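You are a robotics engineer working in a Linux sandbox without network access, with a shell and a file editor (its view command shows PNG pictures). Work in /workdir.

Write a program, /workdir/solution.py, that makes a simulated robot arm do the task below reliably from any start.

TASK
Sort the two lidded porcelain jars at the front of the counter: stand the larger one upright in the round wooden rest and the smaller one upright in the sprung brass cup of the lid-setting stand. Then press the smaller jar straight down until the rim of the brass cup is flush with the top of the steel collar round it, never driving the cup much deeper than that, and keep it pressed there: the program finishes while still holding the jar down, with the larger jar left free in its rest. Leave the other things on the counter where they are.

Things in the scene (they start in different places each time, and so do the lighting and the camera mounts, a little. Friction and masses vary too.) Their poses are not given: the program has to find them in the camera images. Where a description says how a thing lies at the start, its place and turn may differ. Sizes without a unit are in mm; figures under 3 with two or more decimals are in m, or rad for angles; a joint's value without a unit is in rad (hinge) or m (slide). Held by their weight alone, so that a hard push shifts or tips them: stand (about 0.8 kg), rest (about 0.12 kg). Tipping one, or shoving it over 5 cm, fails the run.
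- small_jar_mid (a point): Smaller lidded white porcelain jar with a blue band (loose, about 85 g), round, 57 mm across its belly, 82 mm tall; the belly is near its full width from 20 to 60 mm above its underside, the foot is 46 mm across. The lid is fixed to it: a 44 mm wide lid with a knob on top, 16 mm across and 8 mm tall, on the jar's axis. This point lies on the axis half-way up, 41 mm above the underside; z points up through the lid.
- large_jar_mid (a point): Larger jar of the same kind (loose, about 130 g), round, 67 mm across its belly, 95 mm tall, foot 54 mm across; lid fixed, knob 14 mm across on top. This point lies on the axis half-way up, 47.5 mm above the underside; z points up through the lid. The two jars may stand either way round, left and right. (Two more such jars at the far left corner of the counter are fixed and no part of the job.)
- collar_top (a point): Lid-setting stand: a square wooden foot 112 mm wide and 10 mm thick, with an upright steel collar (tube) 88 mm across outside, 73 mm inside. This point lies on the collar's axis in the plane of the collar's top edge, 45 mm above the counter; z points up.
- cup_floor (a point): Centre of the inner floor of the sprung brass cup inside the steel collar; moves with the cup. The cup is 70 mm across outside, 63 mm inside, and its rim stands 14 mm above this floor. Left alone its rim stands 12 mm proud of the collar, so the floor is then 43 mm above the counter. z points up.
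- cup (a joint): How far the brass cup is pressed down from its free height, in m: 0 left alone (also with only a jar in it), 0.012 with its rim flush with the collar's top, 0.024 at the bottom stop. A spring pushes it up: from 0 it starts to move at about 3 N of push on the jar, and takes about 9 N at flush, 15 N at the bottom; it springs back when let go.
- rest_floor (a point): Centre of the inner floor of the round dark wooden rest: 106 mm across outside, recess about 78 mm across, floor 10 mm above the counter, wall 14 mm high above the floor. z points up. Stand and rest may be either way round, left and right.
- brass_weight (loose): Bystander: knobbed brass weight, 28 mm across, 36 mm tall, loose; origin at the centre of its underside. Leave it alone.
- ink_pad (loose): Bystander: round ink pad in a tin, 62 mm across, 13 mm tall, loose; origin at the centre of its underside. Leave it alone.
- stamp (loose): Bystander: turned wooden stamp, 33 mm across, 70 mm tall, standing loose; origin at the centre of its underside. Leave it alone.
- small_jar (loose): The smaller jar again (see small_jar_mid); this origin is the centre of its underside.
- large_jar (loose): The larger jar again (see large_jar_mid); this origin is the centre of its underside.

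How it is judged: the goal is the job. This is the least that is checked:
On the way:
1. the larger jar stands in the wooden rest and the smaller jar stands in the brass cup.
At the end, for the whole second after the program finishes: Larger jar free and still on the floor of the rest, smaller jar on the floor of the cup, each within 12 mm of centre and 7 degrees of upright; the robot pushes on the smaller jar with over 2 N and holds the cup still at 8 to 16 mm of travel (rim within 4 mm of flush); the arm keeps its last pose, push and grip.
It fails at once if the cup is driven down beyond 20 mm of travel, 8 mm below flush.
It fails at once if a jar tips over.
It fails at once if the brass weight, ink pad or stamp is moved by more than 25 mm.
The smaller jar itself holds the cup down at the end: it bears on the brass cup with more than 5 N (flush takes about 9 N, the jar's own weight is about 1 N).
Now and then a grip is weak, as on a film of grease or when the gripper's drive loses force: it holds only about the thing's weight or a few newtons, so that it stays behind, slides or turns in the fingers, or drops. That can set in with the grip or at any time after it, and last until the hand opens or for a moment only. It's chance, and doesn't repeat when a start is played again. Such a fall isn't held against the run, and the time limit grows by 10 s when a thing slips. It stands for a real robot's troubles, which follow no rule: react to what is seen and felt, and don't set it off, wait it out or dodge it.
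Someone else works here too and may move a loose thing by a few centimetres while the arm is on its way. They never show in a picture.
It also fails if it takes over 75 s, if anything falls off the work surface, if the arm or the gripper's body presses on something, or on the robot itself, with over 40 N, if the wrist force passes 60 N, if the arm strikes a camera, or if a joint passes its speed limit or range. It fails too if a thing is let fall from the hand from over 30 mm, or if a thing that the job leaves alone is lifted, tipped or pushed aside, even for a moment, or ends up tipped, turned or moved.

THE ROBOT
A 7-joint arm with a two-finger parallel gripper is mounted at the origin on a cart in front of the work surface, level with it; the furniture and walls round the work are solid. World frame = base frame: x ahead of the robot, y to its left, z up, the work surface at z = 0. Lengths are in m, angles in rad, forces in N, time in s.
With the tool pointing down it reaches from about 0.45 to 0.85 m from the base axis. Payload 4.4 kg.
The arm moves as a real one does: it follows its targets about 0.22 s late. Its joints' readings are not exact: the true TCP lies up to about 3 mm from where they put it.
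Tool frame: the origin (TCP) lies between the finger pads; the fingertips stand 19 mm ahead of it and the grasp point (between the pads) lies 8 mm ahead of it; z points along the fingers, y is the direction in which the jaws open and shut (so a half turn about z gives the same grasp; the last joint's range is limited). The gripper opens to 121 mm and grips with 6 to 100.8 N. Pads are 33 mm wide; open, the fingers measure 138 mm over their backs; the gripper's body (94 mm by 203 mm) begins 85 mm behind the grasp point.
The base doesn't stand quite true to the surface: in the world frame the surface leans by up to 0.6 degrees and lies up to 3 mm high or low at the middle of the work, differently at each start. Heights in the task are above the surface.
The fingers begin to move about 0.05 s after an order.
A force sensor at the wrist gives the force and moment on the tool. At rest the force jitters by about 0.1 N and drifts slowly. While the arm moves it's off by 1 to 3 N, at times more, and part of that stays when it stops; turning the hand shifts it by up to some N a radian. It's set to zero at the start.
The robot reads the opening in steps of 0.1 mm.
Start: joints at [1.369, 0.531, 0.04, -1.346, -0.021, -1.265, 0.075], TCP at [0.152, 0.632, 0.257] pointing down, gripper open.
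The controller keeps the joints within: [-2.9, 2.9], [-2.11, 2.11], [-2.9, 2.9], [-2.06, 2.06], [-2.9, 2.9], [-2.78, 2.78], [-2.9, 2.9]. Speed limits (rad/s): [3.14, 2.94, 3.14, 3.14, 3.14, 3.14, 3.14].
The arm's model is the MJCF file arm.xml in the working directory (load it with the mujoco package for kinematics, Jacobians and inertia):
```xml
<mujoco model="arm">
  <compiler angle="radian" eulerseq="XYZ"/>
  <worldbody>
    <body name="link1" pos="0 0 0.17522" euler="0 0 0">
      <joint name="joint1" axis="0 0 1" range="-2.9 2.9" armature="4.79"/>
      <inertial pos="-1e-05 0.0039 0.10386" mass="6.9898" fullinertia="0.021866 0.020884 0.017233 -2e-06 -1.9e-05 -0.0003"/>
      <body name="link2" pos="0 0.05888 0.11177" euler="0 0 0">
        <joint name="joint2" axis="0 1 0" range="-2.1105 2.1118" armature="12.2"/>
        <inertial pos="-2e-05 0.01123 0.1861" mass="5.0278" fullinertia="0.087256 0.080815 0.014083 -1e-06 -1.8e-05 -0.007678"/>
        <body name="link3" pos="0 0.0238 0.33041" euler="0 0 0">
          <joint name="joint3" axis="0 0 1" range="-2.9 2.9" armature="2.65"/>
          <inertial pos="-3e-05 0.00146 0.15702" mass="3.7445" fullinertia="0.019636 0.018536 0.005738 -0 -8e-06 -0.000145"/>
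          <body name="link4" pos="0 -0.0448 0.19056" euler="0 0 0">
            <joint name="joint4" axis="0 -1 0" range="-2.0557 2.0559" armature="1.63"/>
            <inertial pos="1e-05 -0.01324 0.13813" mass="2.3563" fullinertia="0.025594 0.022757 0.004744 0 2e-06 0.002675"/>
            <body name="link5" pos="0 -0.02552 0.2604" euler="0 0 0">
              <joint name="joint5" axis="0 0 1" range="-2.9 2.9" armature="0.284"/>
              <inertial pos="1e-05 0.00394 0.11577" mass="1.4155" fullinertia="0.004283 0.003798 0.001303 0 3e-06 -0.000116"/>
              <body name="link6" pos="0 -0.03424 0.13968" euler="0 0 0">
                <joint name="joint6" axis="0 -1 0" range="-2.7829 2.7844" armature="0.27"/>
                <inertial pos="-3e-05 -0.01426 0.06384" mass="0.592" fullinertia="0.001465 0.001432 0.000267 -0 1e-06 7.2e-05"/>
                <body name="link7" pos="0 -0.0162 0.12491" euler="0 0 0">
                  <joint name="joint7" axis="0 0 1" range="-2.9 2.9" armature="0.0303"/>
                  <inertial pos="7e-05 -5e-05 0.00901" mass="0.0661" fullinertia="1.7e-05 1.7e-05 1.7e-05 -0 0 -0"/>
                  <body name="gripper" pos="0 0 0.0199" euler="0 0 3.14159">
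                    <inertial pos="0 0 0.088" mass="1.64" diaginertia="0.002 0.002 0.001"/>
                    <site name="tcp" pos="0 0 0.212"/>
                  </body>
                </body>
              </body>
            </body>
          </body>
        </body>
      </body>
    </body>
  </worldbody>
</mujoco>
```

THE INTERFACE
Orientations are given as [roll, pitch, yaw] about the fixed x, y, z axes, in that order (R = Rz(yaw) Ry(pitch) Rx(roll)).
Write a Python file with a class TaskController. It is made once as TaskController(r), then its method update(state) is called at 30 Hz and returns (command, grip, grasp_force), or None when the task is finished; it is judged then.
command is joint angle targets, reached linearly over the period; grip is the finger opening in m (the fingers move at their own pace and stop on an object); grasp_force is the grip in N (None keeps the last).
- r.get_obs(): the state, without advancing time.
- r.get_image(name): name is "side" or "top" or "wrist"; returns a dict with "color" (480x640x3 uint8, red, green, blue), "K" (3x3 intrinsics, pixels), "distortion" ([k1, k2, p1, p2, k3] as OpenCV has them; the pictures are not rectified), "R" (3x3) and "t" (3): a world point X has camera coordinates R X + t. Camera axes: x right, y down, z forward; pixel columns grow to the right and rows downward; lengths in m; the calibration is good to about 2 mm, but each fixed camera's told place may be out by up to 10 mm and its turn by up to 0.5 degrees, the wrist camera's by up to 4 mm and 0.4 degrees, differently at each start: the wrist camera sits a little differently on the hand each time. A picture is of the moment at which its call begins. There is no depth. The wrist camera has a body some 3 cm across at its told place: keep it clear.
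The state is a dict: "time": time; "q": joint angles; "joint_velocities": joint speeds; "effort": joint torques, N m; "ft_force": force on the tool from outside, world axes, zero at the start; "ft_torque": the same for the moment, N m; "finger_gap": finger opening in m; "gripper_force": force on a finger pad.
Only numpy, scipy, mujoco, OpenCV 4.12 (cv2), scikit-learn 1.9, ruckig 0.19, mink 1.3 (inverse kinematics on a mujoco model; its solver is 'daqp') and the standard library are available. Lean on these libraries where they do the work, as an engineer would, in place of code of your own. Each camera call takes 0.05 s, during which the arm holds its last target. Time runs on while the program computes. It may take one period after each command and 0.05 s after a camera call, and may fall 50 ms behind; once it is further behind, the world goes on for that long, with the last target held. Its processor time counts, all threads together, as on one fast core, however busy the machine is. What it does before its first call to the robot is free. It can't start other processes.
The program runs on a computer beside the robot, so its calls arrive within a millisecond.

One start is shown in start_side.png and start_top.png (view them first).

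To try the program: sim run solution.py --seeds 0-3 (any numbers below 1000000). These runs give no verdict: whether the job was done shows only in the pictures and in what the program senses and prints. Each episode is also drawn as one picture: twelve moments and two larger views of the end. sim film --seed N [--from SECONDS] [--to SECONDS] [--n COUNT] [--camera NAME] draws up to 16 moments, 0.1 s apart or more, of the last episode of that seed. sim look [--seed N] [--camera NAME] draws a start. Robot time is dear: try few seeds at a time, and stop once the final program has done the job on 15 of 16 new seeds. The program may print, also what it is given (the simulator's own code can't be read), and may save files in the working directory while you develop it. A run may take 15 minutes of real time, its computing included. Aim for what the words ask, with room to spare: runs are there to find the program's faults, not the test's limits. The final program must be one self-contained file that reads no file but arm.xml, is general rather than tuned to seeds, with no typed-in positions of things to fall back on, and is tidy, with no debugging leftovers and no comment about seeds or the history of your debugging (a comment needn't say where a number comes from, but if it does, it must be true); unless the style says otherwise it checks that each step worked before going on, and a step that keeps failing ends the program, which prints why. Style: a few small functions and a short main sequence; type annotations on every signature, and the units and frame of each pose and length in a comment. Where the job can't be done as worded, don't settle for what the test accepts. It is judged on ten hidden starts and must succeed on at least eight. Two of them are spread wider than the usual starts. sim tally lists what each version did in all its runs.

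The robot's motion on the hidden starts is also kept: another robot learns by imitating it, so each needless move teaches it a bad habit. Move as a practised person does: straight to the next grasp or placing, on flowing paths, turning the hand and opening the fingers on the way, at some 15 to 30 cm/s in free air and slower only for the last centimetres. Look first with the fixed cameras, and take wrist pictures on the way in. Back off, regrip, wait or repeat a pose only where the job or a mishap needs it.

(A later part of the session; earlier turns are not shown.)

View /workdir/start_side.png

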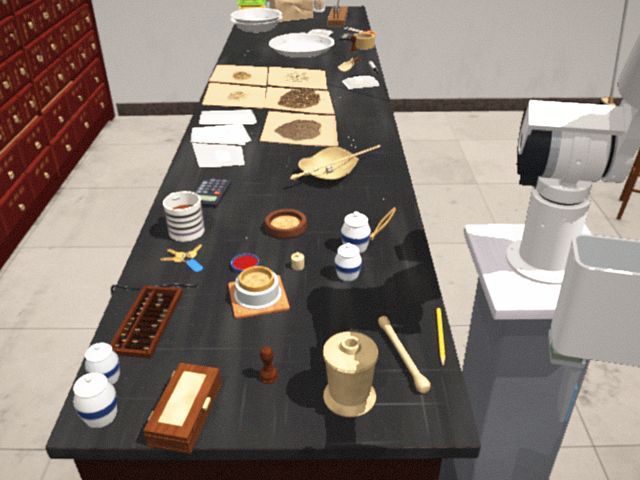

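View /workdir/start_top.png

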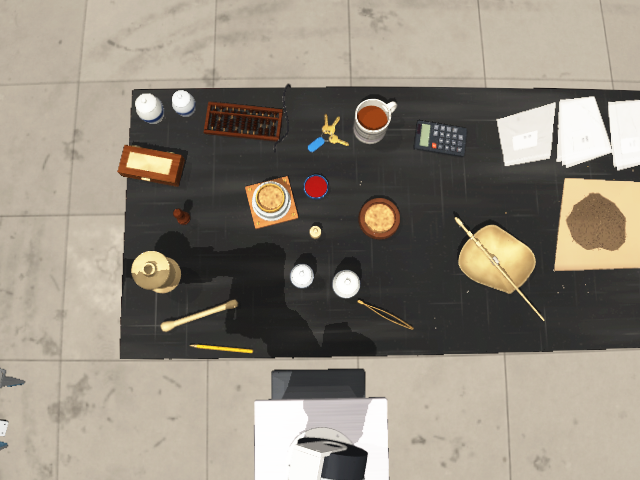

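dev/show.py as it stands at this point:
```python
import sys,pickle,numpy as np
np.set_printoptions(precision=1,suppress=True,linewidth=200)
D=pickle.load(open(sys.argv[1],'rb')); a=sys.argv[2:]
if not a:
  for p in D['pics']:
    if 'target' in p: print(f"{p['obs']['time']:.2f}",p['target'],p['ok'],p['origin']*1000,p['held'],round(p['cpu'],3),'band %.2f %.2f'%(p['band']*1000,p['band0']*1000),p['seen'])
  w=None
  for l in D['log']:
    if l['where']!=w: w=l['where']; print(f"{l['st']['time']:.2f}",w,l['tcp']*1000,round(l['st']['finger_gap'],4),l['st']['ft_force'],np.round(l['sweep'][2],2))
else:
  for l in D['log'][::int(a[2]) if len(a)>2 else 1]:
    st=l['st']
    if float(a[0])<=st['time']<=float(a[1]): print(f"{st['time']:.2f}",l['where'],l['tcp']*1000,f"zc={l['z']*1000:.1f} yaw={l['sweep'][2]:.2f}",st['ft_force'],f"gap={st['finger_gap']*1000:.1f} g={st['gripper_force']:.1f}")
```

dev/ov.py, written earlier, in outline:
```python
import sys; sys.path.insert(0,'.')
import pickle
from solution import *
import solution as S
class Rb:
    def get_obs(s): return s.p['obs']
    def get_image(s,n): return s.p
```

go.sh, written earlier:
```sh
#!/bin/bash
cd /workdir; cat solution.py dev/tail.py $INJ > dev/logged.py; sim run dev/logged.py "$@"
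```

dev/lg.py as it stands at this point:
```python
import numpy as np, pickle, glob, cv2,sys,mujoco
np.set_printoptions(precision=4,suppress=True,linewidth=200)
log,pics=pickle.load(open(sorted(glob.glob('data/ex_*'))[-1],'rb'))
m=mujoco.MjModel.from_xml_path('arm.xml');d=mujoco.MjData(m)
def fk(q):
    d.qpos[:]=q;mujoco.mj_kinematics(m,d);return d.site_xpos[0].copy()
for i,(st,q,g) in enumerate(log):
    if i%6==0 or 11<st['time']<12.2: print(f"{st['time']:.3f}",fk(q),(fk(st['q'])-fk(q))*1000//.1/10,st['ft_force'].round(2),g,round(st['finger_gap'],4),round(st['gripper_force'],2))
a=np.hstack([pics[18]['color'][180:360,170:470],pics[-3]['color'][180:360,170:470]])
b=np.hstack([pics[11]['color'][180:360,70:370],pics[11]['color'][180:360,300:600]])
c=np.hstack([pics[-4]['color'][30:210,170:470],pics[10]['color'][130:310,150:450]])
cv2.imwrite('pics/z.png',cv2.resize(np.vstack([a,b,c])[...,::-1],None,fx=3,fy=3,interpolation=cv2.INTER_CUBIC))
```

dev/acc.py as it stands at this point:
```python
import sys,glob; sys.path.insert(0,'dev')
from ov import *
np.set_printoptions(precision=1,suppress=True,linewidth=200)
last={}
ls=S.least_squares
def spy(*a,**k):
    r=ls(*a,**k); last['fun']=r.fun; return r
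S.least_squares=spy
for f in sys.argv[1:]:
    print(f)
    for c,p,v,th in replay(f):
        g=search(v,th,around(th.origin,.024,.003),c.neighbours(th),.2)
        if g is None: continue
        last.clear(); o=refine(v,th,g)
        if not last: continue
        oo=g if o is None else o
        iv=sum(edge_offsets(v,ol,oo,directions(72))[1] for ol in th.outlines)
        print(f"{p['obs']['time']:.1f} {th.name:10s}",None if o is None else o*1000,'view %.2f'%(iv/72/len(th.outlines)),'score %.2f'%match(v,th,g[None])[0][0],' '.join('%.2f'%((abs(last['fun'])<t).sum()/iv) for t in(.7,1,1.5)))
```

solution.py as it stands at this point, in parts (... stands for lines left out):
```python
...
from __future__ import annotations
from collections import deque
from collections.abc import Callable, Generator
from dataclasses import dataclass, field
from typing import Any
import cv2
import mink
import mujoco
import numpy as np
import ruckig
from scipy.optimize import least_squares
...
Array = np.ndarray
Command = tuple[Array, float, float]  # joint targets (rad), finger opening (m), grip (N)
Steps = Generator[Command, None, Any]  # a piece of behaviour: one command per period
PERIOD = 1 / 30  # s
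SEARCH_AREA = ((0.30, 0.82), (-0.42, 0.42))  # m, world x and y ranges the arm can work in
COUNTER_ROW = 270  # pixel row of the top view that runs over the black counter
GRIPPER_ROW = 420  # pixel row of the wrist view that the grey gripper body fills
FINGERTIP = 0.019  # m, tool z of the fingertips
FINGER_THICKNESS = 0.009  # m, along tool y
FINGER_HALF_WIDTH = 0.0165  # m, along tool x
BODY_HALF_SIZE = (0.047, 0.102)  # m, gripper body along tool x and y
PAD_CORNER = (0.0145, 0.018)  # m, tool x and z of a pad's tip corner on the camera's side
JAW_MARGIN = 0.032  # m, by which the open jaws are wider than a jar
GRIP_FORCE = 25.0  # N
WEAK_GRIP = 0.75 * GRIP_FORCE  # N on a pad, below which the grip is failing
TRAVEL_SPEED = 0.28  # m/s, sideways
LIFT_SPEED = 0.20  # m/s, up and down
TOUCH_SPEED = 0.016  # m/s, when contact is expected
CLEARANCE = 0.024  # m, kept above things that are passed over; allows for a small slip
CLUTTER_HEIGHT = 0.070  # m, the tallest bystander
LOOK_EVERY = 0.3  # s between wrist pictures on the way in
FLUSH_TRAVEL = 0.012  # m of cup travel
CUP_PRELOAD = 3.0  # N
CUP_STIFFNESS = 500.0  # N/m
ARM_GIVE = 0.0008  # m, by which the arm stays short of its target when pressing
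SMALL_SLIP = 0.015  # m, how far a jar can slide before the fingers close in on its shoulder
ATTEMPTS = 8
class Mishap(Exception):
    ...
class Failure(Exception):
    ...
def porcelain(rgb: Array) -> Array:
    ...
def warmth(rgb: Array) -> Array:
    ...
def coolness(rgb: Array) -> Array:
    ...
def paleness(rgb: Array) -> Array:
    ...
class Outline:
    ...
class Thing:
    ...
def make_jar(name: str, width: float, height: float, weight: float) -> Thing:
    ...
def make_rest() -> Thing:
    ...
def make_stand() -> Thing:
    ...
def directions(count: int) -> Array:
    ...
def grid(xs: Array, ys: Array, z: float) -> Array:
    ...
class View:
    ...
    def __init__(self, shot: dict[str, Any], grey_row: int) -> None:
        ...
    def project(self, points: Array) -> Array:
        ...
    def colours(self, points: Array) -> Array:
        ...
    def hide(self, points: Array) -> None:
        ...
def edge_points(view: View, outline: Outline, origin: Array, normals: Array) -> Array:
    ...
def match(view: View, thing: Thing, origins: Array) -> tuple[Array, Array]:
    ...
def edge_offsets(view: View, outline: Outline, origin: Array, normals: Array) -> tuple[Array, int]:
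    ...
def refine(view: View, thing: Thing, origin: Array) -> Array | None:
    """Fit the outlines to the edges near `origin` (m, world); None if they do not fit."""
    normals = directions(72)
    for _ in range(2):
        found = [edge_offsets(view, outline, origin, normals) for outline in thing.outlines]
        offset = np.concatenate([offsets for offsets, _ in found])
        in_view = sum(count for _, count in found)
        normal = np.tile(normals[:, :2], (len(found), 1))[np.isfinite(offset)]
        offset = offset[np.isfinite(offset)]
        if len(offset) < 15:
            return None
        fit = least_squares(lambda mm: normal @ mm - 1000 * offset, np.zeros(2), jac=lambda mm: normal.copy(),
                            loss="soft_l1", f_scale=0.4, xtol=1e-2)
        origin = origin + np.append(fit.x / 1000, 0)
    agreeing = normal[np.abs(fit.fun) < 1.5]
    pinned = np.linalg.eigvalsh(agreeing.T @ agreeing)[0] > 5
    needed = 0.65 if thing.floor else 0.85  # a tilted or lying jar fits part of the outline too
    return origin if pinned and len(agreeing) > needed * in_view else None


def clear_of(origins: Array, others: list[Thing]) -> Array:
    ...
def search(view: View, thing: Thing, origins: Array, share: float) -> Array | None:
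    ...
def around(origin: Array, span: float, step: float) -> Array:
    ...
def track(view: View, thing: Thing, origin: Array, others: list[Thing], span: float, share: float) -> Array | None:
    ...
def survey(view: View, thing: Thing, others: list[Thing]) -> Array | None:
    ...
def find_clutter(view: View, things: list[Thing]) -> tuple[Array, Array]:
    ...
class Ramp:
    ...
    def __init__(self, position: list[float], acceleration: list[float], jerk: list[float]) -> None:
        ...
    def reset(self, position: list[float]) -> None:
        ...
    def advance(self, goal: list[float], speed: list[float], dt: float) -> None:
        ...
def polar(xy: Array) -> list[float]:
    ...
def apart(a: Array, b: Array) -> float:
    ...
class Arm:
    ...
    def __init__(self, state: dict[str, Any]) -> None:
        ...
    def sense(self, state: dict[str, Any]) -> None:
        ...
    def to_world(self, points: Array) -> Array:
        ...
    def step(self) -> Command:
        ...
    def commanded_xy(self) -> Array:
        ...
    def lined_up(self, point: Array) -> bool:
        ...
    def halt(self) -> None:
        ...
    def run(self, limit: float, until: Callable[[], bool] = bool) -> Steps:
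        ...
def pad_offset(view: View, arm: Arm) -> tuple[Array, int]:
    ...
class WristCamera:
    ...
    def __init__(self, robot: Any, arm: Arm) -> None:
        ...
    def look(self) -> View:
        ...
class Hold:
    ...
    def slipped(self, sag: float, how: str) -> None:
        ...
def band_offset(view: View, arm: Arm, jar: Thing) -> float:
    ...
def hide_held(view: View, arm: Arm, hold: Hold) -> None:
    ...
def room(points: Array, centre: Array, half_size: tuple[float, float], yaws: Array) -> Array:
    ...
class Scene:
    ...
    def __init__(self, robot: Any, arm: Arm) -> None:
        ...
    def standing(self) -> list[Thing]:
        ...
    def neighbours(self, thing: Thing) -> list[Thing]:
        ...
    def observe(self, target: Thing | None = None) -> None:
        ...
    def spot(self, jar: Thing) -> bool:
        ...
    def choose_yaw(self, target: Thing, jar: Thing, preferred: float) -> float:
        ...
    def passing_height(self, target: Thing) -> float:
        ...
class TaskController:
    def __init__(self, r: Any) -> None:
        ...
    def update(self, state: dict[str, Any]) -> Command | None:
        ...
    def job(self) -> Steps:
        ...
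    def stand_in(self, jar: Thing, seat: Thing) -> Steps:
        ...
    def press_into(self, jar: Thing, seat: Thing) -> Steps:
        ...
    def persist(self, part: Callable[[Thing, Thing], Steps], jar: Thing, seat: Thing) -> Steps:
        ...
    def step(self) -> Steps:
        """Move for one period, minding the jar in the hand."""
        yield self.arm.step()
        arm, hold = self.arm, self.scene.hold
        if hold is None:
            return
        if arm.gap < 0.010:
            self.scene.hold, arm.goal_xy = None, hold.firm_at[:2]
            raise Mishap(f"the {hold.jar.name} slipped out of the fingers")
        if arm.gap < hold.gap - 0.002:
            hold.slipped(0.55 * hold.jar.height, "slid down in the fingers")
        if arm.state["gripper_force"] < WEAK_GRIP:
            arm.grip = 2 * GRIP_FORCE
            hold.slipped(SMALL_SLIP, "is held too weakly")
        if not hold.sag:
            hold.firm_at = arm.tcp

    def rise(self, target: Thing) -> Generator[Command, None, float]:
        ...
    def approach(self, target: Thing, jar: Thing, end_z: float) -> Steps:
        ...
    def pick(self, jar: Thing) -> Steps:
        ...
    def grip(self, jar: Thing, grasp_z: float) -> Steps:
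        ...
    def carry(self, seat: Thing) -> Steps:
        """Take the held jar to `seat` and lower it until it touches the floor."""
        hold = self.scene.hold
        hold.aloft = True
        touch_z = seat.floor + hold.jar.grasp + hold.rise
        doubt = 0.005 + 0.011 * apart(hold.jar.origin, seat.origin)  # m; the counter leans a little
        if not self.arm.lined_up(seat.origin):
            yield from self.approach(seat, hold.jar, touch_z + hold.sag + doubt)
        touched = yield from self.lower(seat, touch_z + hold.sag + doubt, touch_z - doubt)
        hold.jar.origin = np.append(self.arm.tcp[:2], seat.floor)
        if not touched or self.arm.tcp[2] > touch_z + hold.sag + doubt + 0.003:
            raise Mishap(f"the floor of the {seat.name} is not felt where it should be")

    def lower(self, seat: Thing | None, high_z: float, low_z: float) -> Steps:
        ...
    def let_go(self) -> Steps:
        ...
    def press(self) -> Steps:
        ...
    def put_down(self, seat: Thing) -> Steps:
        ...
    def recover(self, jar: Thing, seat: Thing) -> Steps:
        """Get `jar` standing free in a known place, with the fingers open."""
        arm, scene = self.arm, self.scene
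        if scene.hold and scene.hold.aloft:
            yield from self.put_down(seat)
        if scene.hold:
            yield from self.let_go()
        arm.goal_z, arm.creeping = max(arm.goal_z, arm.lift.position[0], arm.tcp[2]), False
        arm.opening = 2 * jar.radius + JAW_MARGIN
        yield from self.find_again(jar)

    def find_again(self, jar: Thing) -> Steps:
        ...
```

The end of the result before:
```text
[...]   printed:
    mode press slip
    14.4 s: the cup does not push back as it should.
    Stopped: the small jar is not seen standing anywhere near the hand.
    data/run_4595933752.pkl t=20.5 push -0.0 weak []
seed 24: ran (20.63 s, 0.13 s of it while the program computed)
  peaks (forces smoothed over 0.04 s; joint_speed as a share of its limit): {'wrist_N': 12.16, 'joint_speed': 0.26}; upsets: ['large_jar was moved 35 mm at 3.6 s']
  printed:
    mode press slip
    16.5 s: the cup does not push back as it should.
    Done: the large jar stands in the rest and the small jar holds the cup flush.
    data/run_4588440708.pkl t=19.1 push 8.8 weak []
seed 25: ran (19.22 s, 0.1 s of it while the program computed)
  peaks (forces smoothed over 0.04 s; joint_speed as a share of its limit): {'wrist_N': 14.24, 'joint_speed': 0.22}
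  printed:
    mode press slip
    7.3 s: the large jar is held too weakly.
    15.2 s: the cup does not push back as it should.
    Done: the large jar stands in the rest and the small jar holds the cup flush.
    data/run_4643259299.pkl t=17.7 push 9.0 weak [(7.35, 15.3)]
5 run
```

```bash
cd /workdir; python dev/show.py data/run_4595933752.pkl 13.8 15.6 2;python dev/show.py data/run_4595933752.pkl | grep -v band | tail -12;  python dev/show.py data/run_4582202532.pkl 11.4 14.6 3; python - <<'E'
import pickle,cv2,numpy as np,glob
D=pickle.load(open('data/run_4595933752.pkl','rb'))
P=[p for p in D['pics'] if p['name']=='wrist' and p['obs']['time']>13][:12]
L=[cv2.putText(cv2.resize(p['color'][110:350,180:460],None,fx=1.7,fy=1.7),'%.1f'%p['obs']['time'],(3,25),0,1,(255,255,0),2) for p in P]
cv2.imwrite('pics/z.png',np.vstack([np.hstack(L[i:i+4]) for i in(0,4,8)])[...,::-1])
E
```

View /workdir/pics/z.png

```text
13.82 persist/press_into/press/run [655.5 127.3  82.9] zc=83.1 yaw=-0.12 [-1.7 -3.6  0. ] gap=57.8 g=25.0
13.88 persist/press_into/press/run [655.5 127.3  82.1] zc=87.1 yaw=-0.12 [-1.8 -4.2 -0.2] gap=57.8 g=25.0
13.95 persist/press_into/press/run [655.5 127.3  82. ] zc=90.9 yaw=-0.12 [-1.9 -4.1  0.3] gap=57.8 g=25.0
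14.02 persist/press_into/press/run [655.2 127.4  82.6] zc=92.4 yaw=-0.12 [-1.7 -3.9 -0.5] gap=57.8 g=25.0
14.08 persist/press_into/press/run [654.8 127.4  84.7] zc=92.5 yaw=-0.12 [-2.2 -3.4 -0.8] gap=57.8 g=25.0
14.15 persist/press_into/press/run [655.2 127.5  87.6] zc=92.5 yaw=-0.12 [-1.9 -3.2  0.3] gap=57.8 g=25.0
14.22 persist/press_into/press/run [655.6 127.5  89.9] zc=92.5 yaw=-0.12 [-2.  -3.7  0.3] gap=57.8 g=25.0
14.28 persist/press_into/press/run [655.8 127.6  91.3] zc=92.5 yaw=-0.12 [-1.8 -3.8  0.1] gap=57.8 g=25.0
14.35 persist/press_into/press/run [655.8 127.6  91.8] zc=92.5 yaw=-0.12 [-2.1 -3.7 -0.2] gap=57.8 g=25.0
14.42 persist/recover/let_go/run [655.7 127.5  92. ] zc=92.0 yaw=-0.12 [-2.1 -3.5 -0.1] gap=57.8 g=25.0
14.48 persist/recover/let_go/run [655.6 127.5  92.1] zc=92.0 yaw=-0.12 [-2.1 -3.6  0. ] gap=58.4 g=0.0
14.55 persist/recover/find_again/run [655.7 127.5  92.1] zc=92.1 yaw=-0.12 [-2.  -3.6 -0.2] gap=65.7 g=0.0
14.62 persist/recover/find_again/run [655.7 127.5  92.1] zc=92.1 yaw=-0.12 [-2.  -3.5 -0.1] gap=75.5 g=0.0
14.68 persist/recover/find_again/run [655.6 127.5  92.1] zc=92.1 yaw=-0.12 [-2.2 -3.6  0. ] gap=84.9 g=0.0
14.75 persist/recover/find_again/run [655.7 127.5  92.1] zc=92.1 yaw=-0.12 [-2.  -3.5 -0. ] gap=87.9 g=0.0
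14.87 persist/recover/find_again/run [655.7 127.5  92.1] zc=92.1 yaw=-0.12 [-1.8 -3.5  0. ] gap=88.9 g=0.0
14.93 persist/recover/find_again/run [655.7 127.5  92.1] zc=92.1 yaw=-0.12 [-2.  -3.4 -0.1] gap=88.9 g=0.0
15.00 persist/recover/find_again/run [655.7 127.5  92.1] zc=92.1 yaw=-0.12 [-2.1 -3.5 -0. ] gap=89.1 g=0.0
15.12 persist/recover/find_again/run [655.7 127.4  92.2] zc=92.1 yaw=-0.12 [-1.8 -3.6 -0. ] gap=89.1 g=0.0
15.18 persist/recover/find_again/run [655.8 127.4  92.2] zc=92.1 yaw=-0.12 [-1.9 -3.6  0.1] gap=89.1 g=0.0
15.25 persist/recover/find_again/run [655.8 127.4  92.2] zc=92.1 yaw=-0.12 [-1.9 -3.7 -0.1] gap=89.1 g=0.0
15.37 persist/recover/find_again/run [655.8 127.5  92.2] zc=94.2 yaw=-0.12 [-1.9 -3.6 -0.1] gap=89.1 g=0.0
15.43 persist/recover/find_again/run [655.8 127.5  92.2] zc=99.9 yaw=-0.12 [-2.1 -3.7 -0.1] gap=89.1 g=0.0
15.50 persist/recover/find_again/run [655.6 127.4  92.7] zc=109.2 yaw=-0.12 [-2.  -3.4 -0.6] gap=89.1 g=0.0
7.98 persist/press_into/pick/approach/rise/step [ 602.9 -213.    66.1] 0.0892 [-1.9 -3.6 -0.5] -0.12
8.17 persist/press_into/pick/approach/step [ 601.9 -212.8   74.7] 0.0891 [-1.7 -3.7 -2.1] -0.12
9.65 persist/press_into/pick/run [526.8 -84.5 107.1] 0.0891 [-2.  -3.5  0.2] -0.12
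10.10 persist/press_into/pick/grip/run [525.8 -82.   54.9] 0.0891 [-1.5 -3.6 -1.1] -0.12
10.47 persist/press_into/carry/approach/rise/step [527.  -82.5  49.8] 0.0563 [-2.7 -2.8  8.4] -0.12
10.92 persist/press_into/carry/approach/step [525.5 -82.9  68.3] 0.0563 [-2.2 -3.8 -2.5] -0.12
12.55 persist/press_into/carry/lower/step [654.9 126.  109.7] 0.0563 [-1.5 -4.  -1.9] -0.12
13.25 persist/press_into/press/step [655.8 127.5  92.5] 0.0563 [-2.2 -3.9  2.6] -0.12
13.72 persist/press_into/press/run [655.8 127.4  84.8] 0.0577 [-2.1 -3.8 -0.4] -0.12
14.42 persist/recover/let_go/run [655.7 127.5  92. ] 0.0578 [-2.1 -3.5 -0.1] -0.12
14.55 persist/recover/find_again/run [655.7 127.5  92.1] 0.0657 [-2.  -3.6 -0.2] -0.12
20.53  [655.7 127.3 300. ] 0.0891 [-1.9 -3.7 -0.1] -0.12
11.43 persist/press_into/pick/grip/run [426.6  93.6  49.5] zc=48.5 yaw=0.02 [-0.7  0.2  6.8] gap=56.2 g=25.0
11.57 persist/press_into/carry/approach/rise/step [426.7  93.5  49.4] zc=53.0 yaw=0.02 [-0.3 -0.1  6.3] gap=56.7 g=25.0
11.68 persist/press_into/carry/approach/rise/step [426.7  93.2  49.5] zc=65.9 yaw=0.02 [ 0.5 -0.4 -0.6] gap=57.6 g=25.0
11.78 persist/press_into/carry/approach/rise/step [425.6  91.7  53.1] zc=85.1 yaw=0.02 [ 0. -1. -1.] gap=57.7 g=25.0
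11.88 persist/press_into/carry/approach/rise/step [425.3  91.8  63.5] zc=105.1 yaw=0.02 [-0.  -1.  -1.2] gap=57.7 g=25.0
12.03 persist/recover/put_down/lower/step [426.1  92.8  87.2] zc=130.7 yaw=0.02 [-0.2  0.1  0.7] gap=57.7 g=25.0
12.12 persist/recover/put_down/lower/step [426.   93.1 103.4] zc=137.7 yaw=0.02 [-0.6 -1.4 -0.1] gap=57.7 g=25.0
12.22 persist/recover/put_down/lower/step [426.7  93.6 120. ] zc=135.8 yaw=0.02 [-0.1 -0.7  1.2] gap=49.9 g=25.0
12.32 persist/recover/put_down/lower/step [427.2  93.8 130.3] zc=125.2 yaw=0.02 [ 0.4 -1.   1.3] gap=34.4 g=25.0
12.43 persist/recover/put_down/lower/step [427.2  93.6 131.9] zc=110.7 yaw=0.02 [ 0.5 -1.4  1.4] gap=18.1 g=25.0
12.53 persist/recover/find_again/run [427.3  94.2 125.7] zc=100.2 yaw=0.02 [-0. -1.  1.] gap=3.6 g=0.0
12.62 persist/recover/find_again/run [426.7  93.9 114.5] zc=98.5 yaw=0.02 [-0.8 -1.1 -0.2] gap=10.3 g=0.0
12.72 persist/recover/find_again/run [425.6  93.  104.9] zc=105.6 yaw=0.02 [ 0.2 -0.7 -0.8] gap=25.7 g=0.0
12.88 persist/recover/find_again/run [425.   92.  101.8] zc=123.0 yaw=0.02 [-0.  -0.5 -1.1] gap=50.3 g=0.0
12.97 persist/press_into/pick/approach/step [424.6  91.2 107.7] zc=128.3 yaw=0.02 [-0.3 -1.3 -0.6] gap=66.8 g=0.0
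13.12 persist/press_into/pick/approach/step [425.8  92.4 121.5] zc=121.8 yaw=0.02 [-0.2 -0.3  1. ] gap=87.0 g=0.0
13.22 persist/press_into/pick/approach/step [426.4  92.7 124.7] zc=106.6 yaw=0.02 [ 0.6 -1.1  1.1] gap=88.8 g=0.0
13.38 persist/press_into/pick/approach/step [427.1  93.1 116.3] zc=76.9 yaw=0.02 [ 0.6 -0.5  0.1] gap=88.9 g=0.0
13.53 persist/press_into/pick/run [426.9  92.6  96. ] zc=53.7 yaw=0.02 [ 0.4 -0.8 -0.4] gap=89.1 g=0.0
13.62 persist/press_into/pick/run [426.4  91.9  79.5] zc=48.8 yaw=0.02 [-0.4 -1.2  0.4] gap=89.1 g=0.0
13.72 persist/press_into/pick/run [426.   91.6  64.1] zc=48.5 yaw=0.02 [-0.2 -1.6 -0.9] gap=89.1 g=0.0
13.82 persist/press_into/pick/grip/run [425.5  91.   54.5] zc=48.5 yaw=0.02 [ 0.1 -1.  -1.3] gap=89.1 g=0.0
13.93 persist/press_into/pick/grip/run [425.8  91.2  50.8] zc=48.5 yaw=0.02 [ 0.3 -1.1 -0.3] gap=85.4 g=0.0
14.03 persist/press_into/pick/grip/run [426.3  91.7  49.8] zc=48.5 yaw=0.02 [ 0.4 -1.   0.1] gap=71.1 g=0.0
14.12 persist/press_into/pick/grip/run [426.6  91.9  49.5] zc=48.5 yaw=0.02 [-0.3 -1.3  3.8] gap=56.2 g=25.2
14.28 persist/press_into/carry/approach/rise/step [426.7  91.8  49.4] zc=50.6 yaw=0.02 [-0.9 -0.3  8.3] gap=56.2 g=25.0
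14.38 persist/press_into/carry/approach/rise/step [426.8  91.8  49.4] zc=60.6 yaw=0.02 [-0.3 -0.3  5.9] gap=56.2 g=25.0
14.47 persist/press_into/carry/approach/rise/step [426.2  90.5  51.3] zc=78.4 yaw=0.02 [ 0.4 -0.9 -1.8] gap=56.2 g=25.0
14.57 persist/press_into/carry/approach/rise/step [425.3  90.   59.4] zc=98.4 yaw=0.02 [-0.2 -0.8 -1.5] gap=56.2 g=25.0
```

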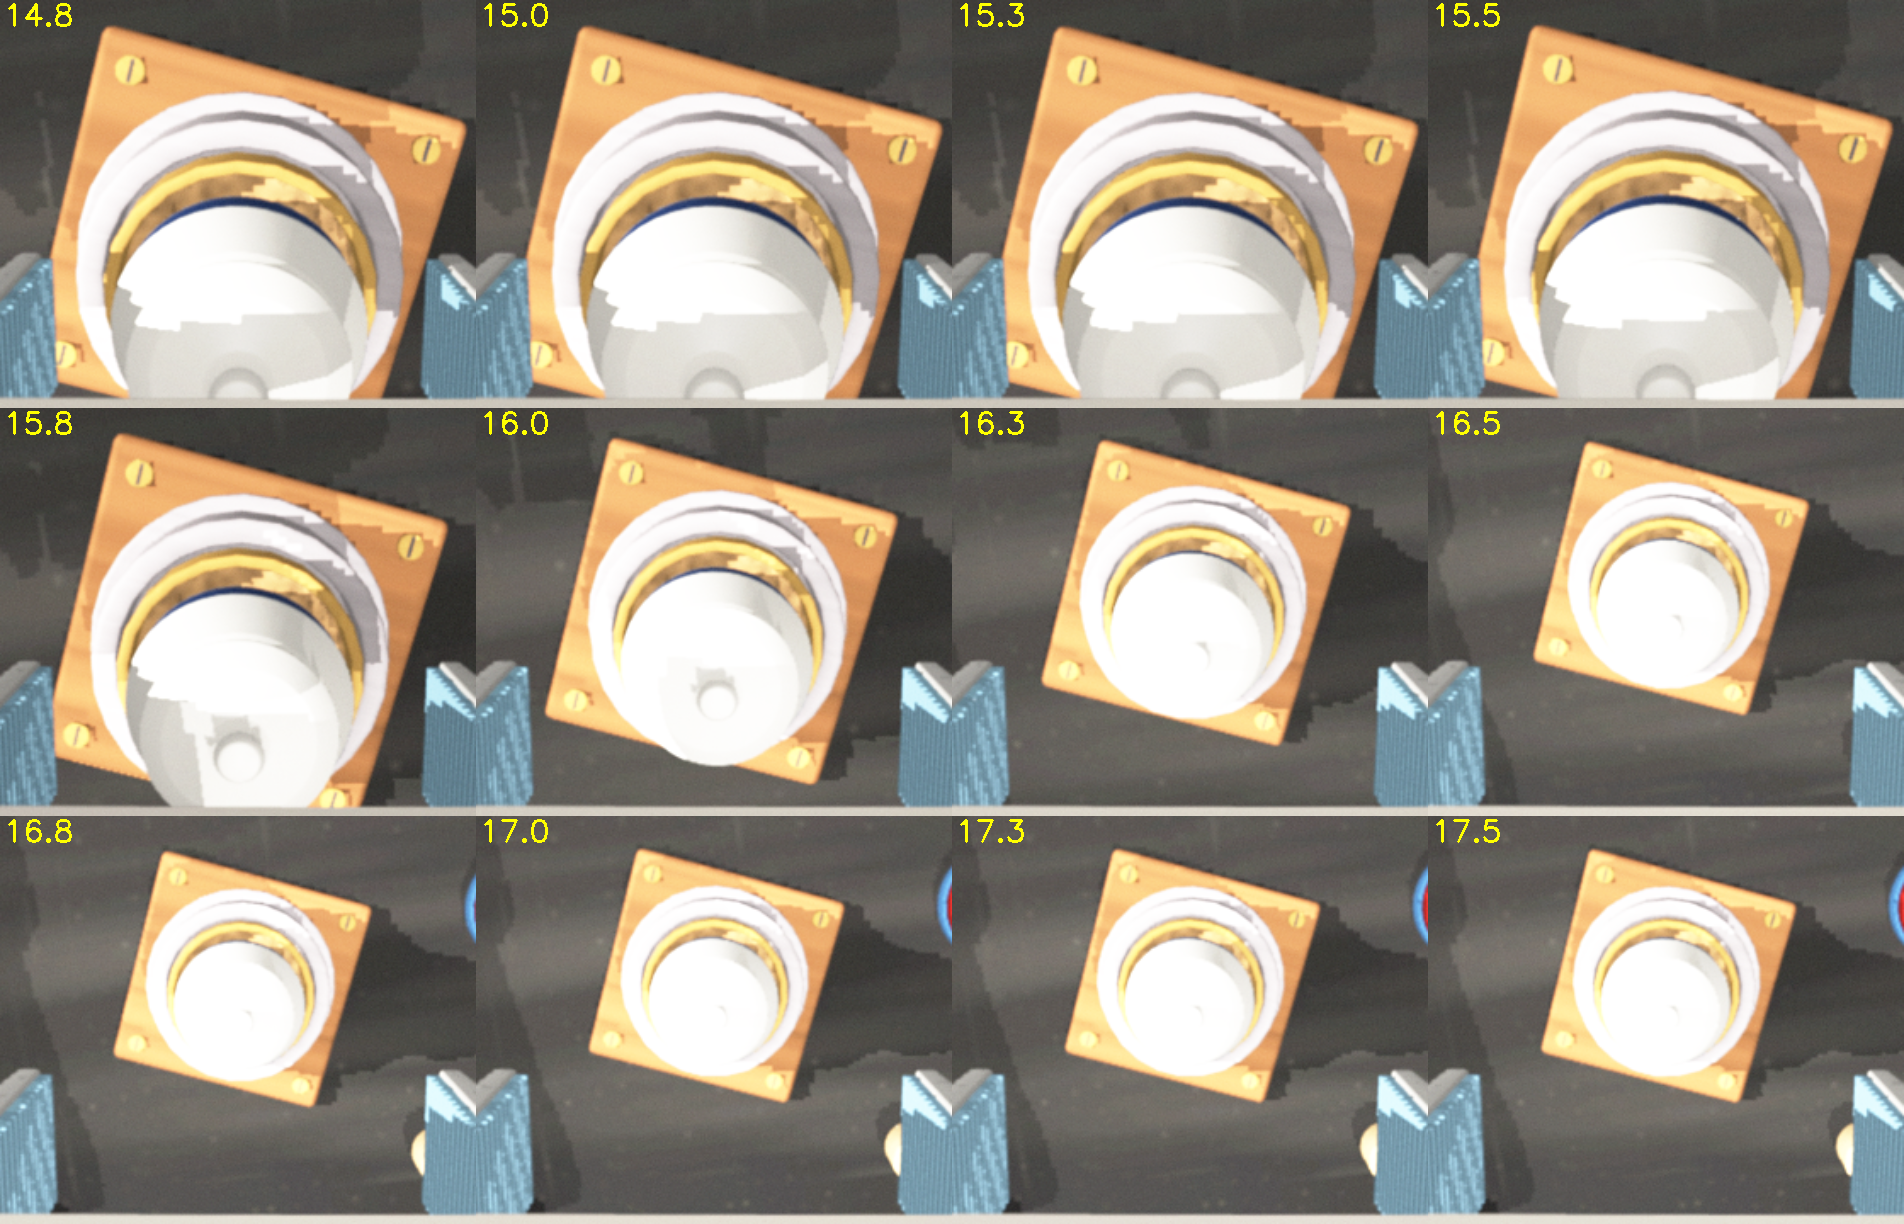

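```bash
cd /workdir; cat > dev/acc2.py <<'E'
import sys,glob; sys.path.insert(0,'dev')
from ov import *
np.set_printoptions(precision=1,suppress=True,linewidth=200)
last={}
ls=S.least_squares
def spy(*a,**k):
    r=ls(*a,**k); last['fun']=r.fun; return r
S.least_squares=spy
def go(f,t0,t1,incup=True,jar='small'):
    print(f); c,p,v,th=list(replay(f))[-1]; D=pickle.load(open(f,'rb')); th=getattr(c,jar); rb=c.camera.robot
    for p in D['pics']:
        if p['name']!='wrist' or not t0<p['obs']['time']<t1 or p['obs']['finger_gap']<.08: continue
        rb.p=p; v=c.camera.look()
        g=search(v,th,around(c.stand.origin+[0,0,.043],.015,.003) if incup else around(c.arm.tcp*[1,1,0],.14,.004),.5)
        if g is None: print('none'); continue
        last.clear(); o=refine(v,th,g)
        if not last: continue
        iv=edge_offsets(v,th.outlines[0],g,directions(72))[1]; a=(abs(last['fun'])<1.5).sum()
        print(f"{p['obs']['time']:.1f}",g*1000,o is not None,iv,'of view %.2f of found %.2f'%(a/iv,a/len(last['fun'])),'1mm %.2f'%(abs(last['fun'])<1).mean())
go('data/run_4595933752.pkl',14.5,17); go('data/run_4586460250.pkl',13.7,15.5);go('data/run_4588440708.pkl',16.5,18);go('data/run_4643259299.pkl',15.2,17)
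print('FALSE'); go('old/tipped.pkl',19,25); go('old/tipped.pkl',11.5,16,False); go('old/run_4362175328.pkl',11.5,14,False); go('old/run_4328184051.pkl',6.5,9,False,'large')
E
python dev/acc2.py
```

```text
data/run_4595933752.pkl
14.8 [655.7 124.4  43. ] False 44 of view 0.82 of found 0.88 1mm 0.88
15.0 [655.7 124.4  43. ] False 44 of view 0.82 of found 0.88 1mm 0.88
15.3 [655.7 124.4  43. ] False 44 of view 0.82 of found 0.86 1mm 0.86
15.5 [655.7 124.4  43. ] False 44 of view 0.82 of found 0.86 1mm 0.86
15.8 [655.7 127.4  43. ] False 48 of view 0.83 of found 0.89 1mm 0.87
16.0 [652.7 127.4  43. ] False 72 of view 0.82 of found 0.89 1mm 0.89
16.3 [652.7 127.4  43. ] False 72 of view 0.71 of found 0.78 1mm 0.58
16.5 [652.7 127.4  43. ] False 72 of view 0.64 of found 0.75 1mm 0.74
16.8 [655.7 127.4  43. ] False 72 of view 0.65 of found 1.00 1mm 1.00
data/run_4586460250.pkl
14.0 [ 531.2 -206.5   43. ] True 42 of view 0.86 of found 0.86 1mm 0.86
14.2 [ 531.2 -206.5   43. ] False 42 of view 0.83 of found 0.85 1mm 0.85
14.3 [ 531.2 -206.5   43. ] True 42 of view 0.86 of found 0.86 1mm 0.86
data/run_4588440708.pkl
16.9 [ 625.7 -215.4   43. ] True 41 of view 0.88 of found 0.88 1mm 0.85
17.1 [ 625.7 -215.4   43. ] True 41 of view 0.88 of found 0.88 1mm 0.88
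17.2 [ 625.7 -215.4   43. ] True 41 of view 0.88 of found 0.88 1mm 0.85
data/run_4643259299.pkl
15.5 [542.6 109.9  43. ] True 43 of view 0.86 of found 0.86 1mm 0.86
15.8 [542.6 109.9  43. ] True 43 of view 0.86 of found 0.86 1mm 0.86
15.8 [542.6 109.9  43. ] True 43 of view 0.86 of found 0.86 1mm 0.86
FALSE
old/tipped.pkl
19.2 [639.1 -59.5  43. ] False 44 of view 0.52 of found 0.50 1mm 0.33
21.9 [642.1 -62.5  43. ] False 44 of view 0.57 of found 0.57 1mm 0.39
old/tipped.pkl
11.8 [535.8 112.2   0. ] False 46 of view 0.78 of found 0.78 1mm 0.52
13.8 [526.4 122.    0. ] False 53 of view 0.55 of found 0.58 1mm 0.42
none
14.5 [474.1 141.1   0. ] False 32 of view 0.69 of found 0.69 1mm 0.47
14.8 [624.1 183.5   0. ] False 42 of view 0.21 of found 0.31 1mm 0.21
15.1 [468.4 141.4   0. ] False 43 of view 0.70 of found 0.68 1mm 0.41
15.3 [466.7 142.5   0. ] False 50 of view 0.62 of found 0.62 1mm 0.42
old/run_4362175328.pkl
12.2 [637.8 -31.    0. ] False 46 of view 0.33 of found 0.50 1mm 0.40
12.5 [637.8 -33.8   0. ] False 64 of view 0.25 of found 0.31 1mm 0.22
12.7 [623.5 -39.2   0. ] False 67 of view 0.31 of found 0.40 1mm 0.26
13.0 [623.3 -38.3   0. ] False 72 of view 0.36 of found 0.48 1mm 0.31
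13.2 [622.4 -39.    0. ] False 72 of view 0.36 of found 0.48 1mm 0.31
13.5 [622.2 -39.3   0. ] False 72 of view 0.36 of found 0.48 1mm 0.35
13.7 [622.2 -39.3   0. ] False 72 of view 0.39 of found 0.52 1mm 0.33
14.0 [622.3 -39.3   0. ] False 72 of view 0.36 of found 0.48 1mm 0.33
old/run_4328184051.pkl
7.1 [506.7 -76.    0. ] False 72 of view 0.50 of found 0.68 1mm 0.36
7.4 [493.8 -80.3   0. ] False 72 of view 0.31 of found 0.42 1mm 0.34
7.6 [493.9 -79.8   0. ] False 72 of view 0.31 of found 0.42 1mm 0.30
7.9 [490.7 -79.6   0. ] False 72 of view 0.36 of found 0.50 1mm 0.33
8.1 [490.8 -80.1   0. ] False 72 of view 0.33 of found 0.47 1mm 0.31
8.4 [494.  -80.5   0. ] False 72 of view 0.36 of found 0.50 1mm 0.31
8.6 [494.  -80.5   0. ] False 72 of view 0.32 of found 0.44 1mm 0.29
8.9 [494.1 -80.5   0. ] False 72 of view 0.33 of found 0.47 1mm 0.33
```

```bash
cd /workdir; python - <<'E'
s=open('solution.py').read()
def rep(a,b):
    global s
    assert s.count(a)==1,a
    s=s.replace(a,b)
rep("np.abs(fit.fun) < 1.5]","np.abs(fit.fun) < 1.15]  # mm; a tilted or lying jar strays further than this")
rep("""    needed = 0.65 if thing.floor else 0.85  # a tilted or lying jar fits part of the outline too
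""","")
rep("needed * in_view","0.68 * in_view")
rep("if arm.gap < 0.010:","if arm.gap < hold.jar.radius:")
rep("""            hold.slipped(0.55 * hold.jar.height, "slid down in the fingers")
""","""            by_the_lid = arm.gap < 0.9 * hold.gap
            hold.slipped((0.62 if by_the_lid else 0.35) * hold.jar.height, "slid down in the fingers")
""")
rep("max(arm.goal_z, arm.lift.position[0], arm.tcp[2]), False","max(arm.goal_z, arm.lift.position[0]), False")
rep("""        hold = self.scene.hold
        hold.aloft""","""        hold = self.scene.hold
        hold.aloft""")
open('solution.py','w').write(s)
E
python dev/acc2.py | cut -c1-40 | awk '/pkl|FALSE/{printf "\n%s: ",$0;next}{for(i=1;i<=NF;i++) if($i=="True"||$i=="False") printf "%s ",$i}'; echo; mv data/run_* old/; dev/go.sh --seeds 100-107 | grep -v drawn | cut -c1-220
```

```text

data/run_4595933752.pkl: True True True True True True False False False 
data/run_4586460250.pkl: True True True 
data/run_4588440708.pkl: True True True 
data/run_4643259299.pkl: True True True 
FALSE: 
old/tipped.pkl: False False 
old/tipped.pkl: False False False False False False 
old/run_4362175328.pkl: False False False False False False False False 
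old/run_4328184051.pkl: False False False False False False False False 
seed 100: ran (17.61 s, 0.06 s of it while the program computed)
  peaks (forces smoothed over 0.04 s; joint_speed as a share of its limit): {'wrist_N': 10.89, 'joint_speed': 0.27}
  printed:
    Done: the large jar stands in the rest and the small jar holds the cup flush.
    data/run_4785886814.pkl t=16.1 push 9.1 weak []
seed 101: ran (15.37 s, 0.16 s of it while the program computed)
  peaks (forces smoothed over 0.04 s; joint_speed as a share of its limit): {'wrist_N': 16.71, 'joint_speed': 0.26}
  printed:
    Done: the large jar stands in the rest and the small jar holds the cup flush.
    data/run_4754223488.pkl t=13.9 push 8.9 weak []
seed 102: ran (17.37 s, 0.12 s of it while the program computed)
  peaks (forces smoothed over 0.04 s; joint_speed as a share of its limit): {'wrist_N': 12.5, 'joint_speed': 0.32}; upsets: ['large_jar was moved 26 mm at 2.9 s']
  printed:
    Done: the large jar stands in the rest and the small jar holds the cup flush.
    data/run_4754347187.pkl t=15.9 push 9.1 weak []
seed 103: ran (17.6 s, 0.15 s of it while the program computed)
  peaks (forces smoothed over 0.04 s; joint_speed as a share of its limit): {'wrist_N': 15.01, 'joint_speed': 0.21}; upsets: ['large_jar was moved 18 mm at 3.9 s']
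  printed:
    Done: the large jar stands in the rest and the small jar holds the cup flush.
    data/run_4761203326.pkl t=16.1 push 8.9 weak []
seed 104: ran (16.07 s, 0.08 s of it while the program computed)
  peaks (forces smoothed over 0.04 s; joint_speed as a share of its limit): {'wrist_N': 15.61, 'joint_speed': 0.24}
  printed:
    6.8 s: the large jar is held too weakly.
    Done: the large jar stands in the rest and the small jar holds the cup flush.
    data/run_4799573455.pkl t=14.6 push 9.0 weak [(6.85, 18.1)]
seed 105: ran (16.45 s, 0.17 s of it while the program computed)
  peaks (forces smoothed over 0.04 s; joint_speed as a share of its limit): {'wrist_N': 16.31, 'joint_speed': 0.17}; upsets: ['large_jar was moved 29 mm at 2.8 s']
  printed:
    Done: the large jar stands in the rest and the small jar holds the cup flush.
    data/run_4821195118.pkl t=14.9 push 8.8 weak []
seed 106: ran (15.02 s, 0.08 s of it while the program computed)
  peaks (forces smoothed over 0.04 s; joint_speed as a share of its limit): {'wrist_N': 15.84, 'joint_speed': 0.22}
  printed:
    Done: the large jar stands in the rest and the small jar holds the cup flush.
    data/run_4806099234.pkl t=13.5 push 8.8 weak []
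seed 107: ran (16.46 s, 0.11 s of it while the program computed)
  peaks (forces smoothed over 0.04 s; joint_speed as a share of its limit): {'wrist_N': 19.04, 'joint_speed': 0.37}
  printed:
    Done: the large jar stands in the rest and the small jar holds the cup flush.
    data/run_4826889751.pkl t=15.0 push 8.8 weak []
8 run
```

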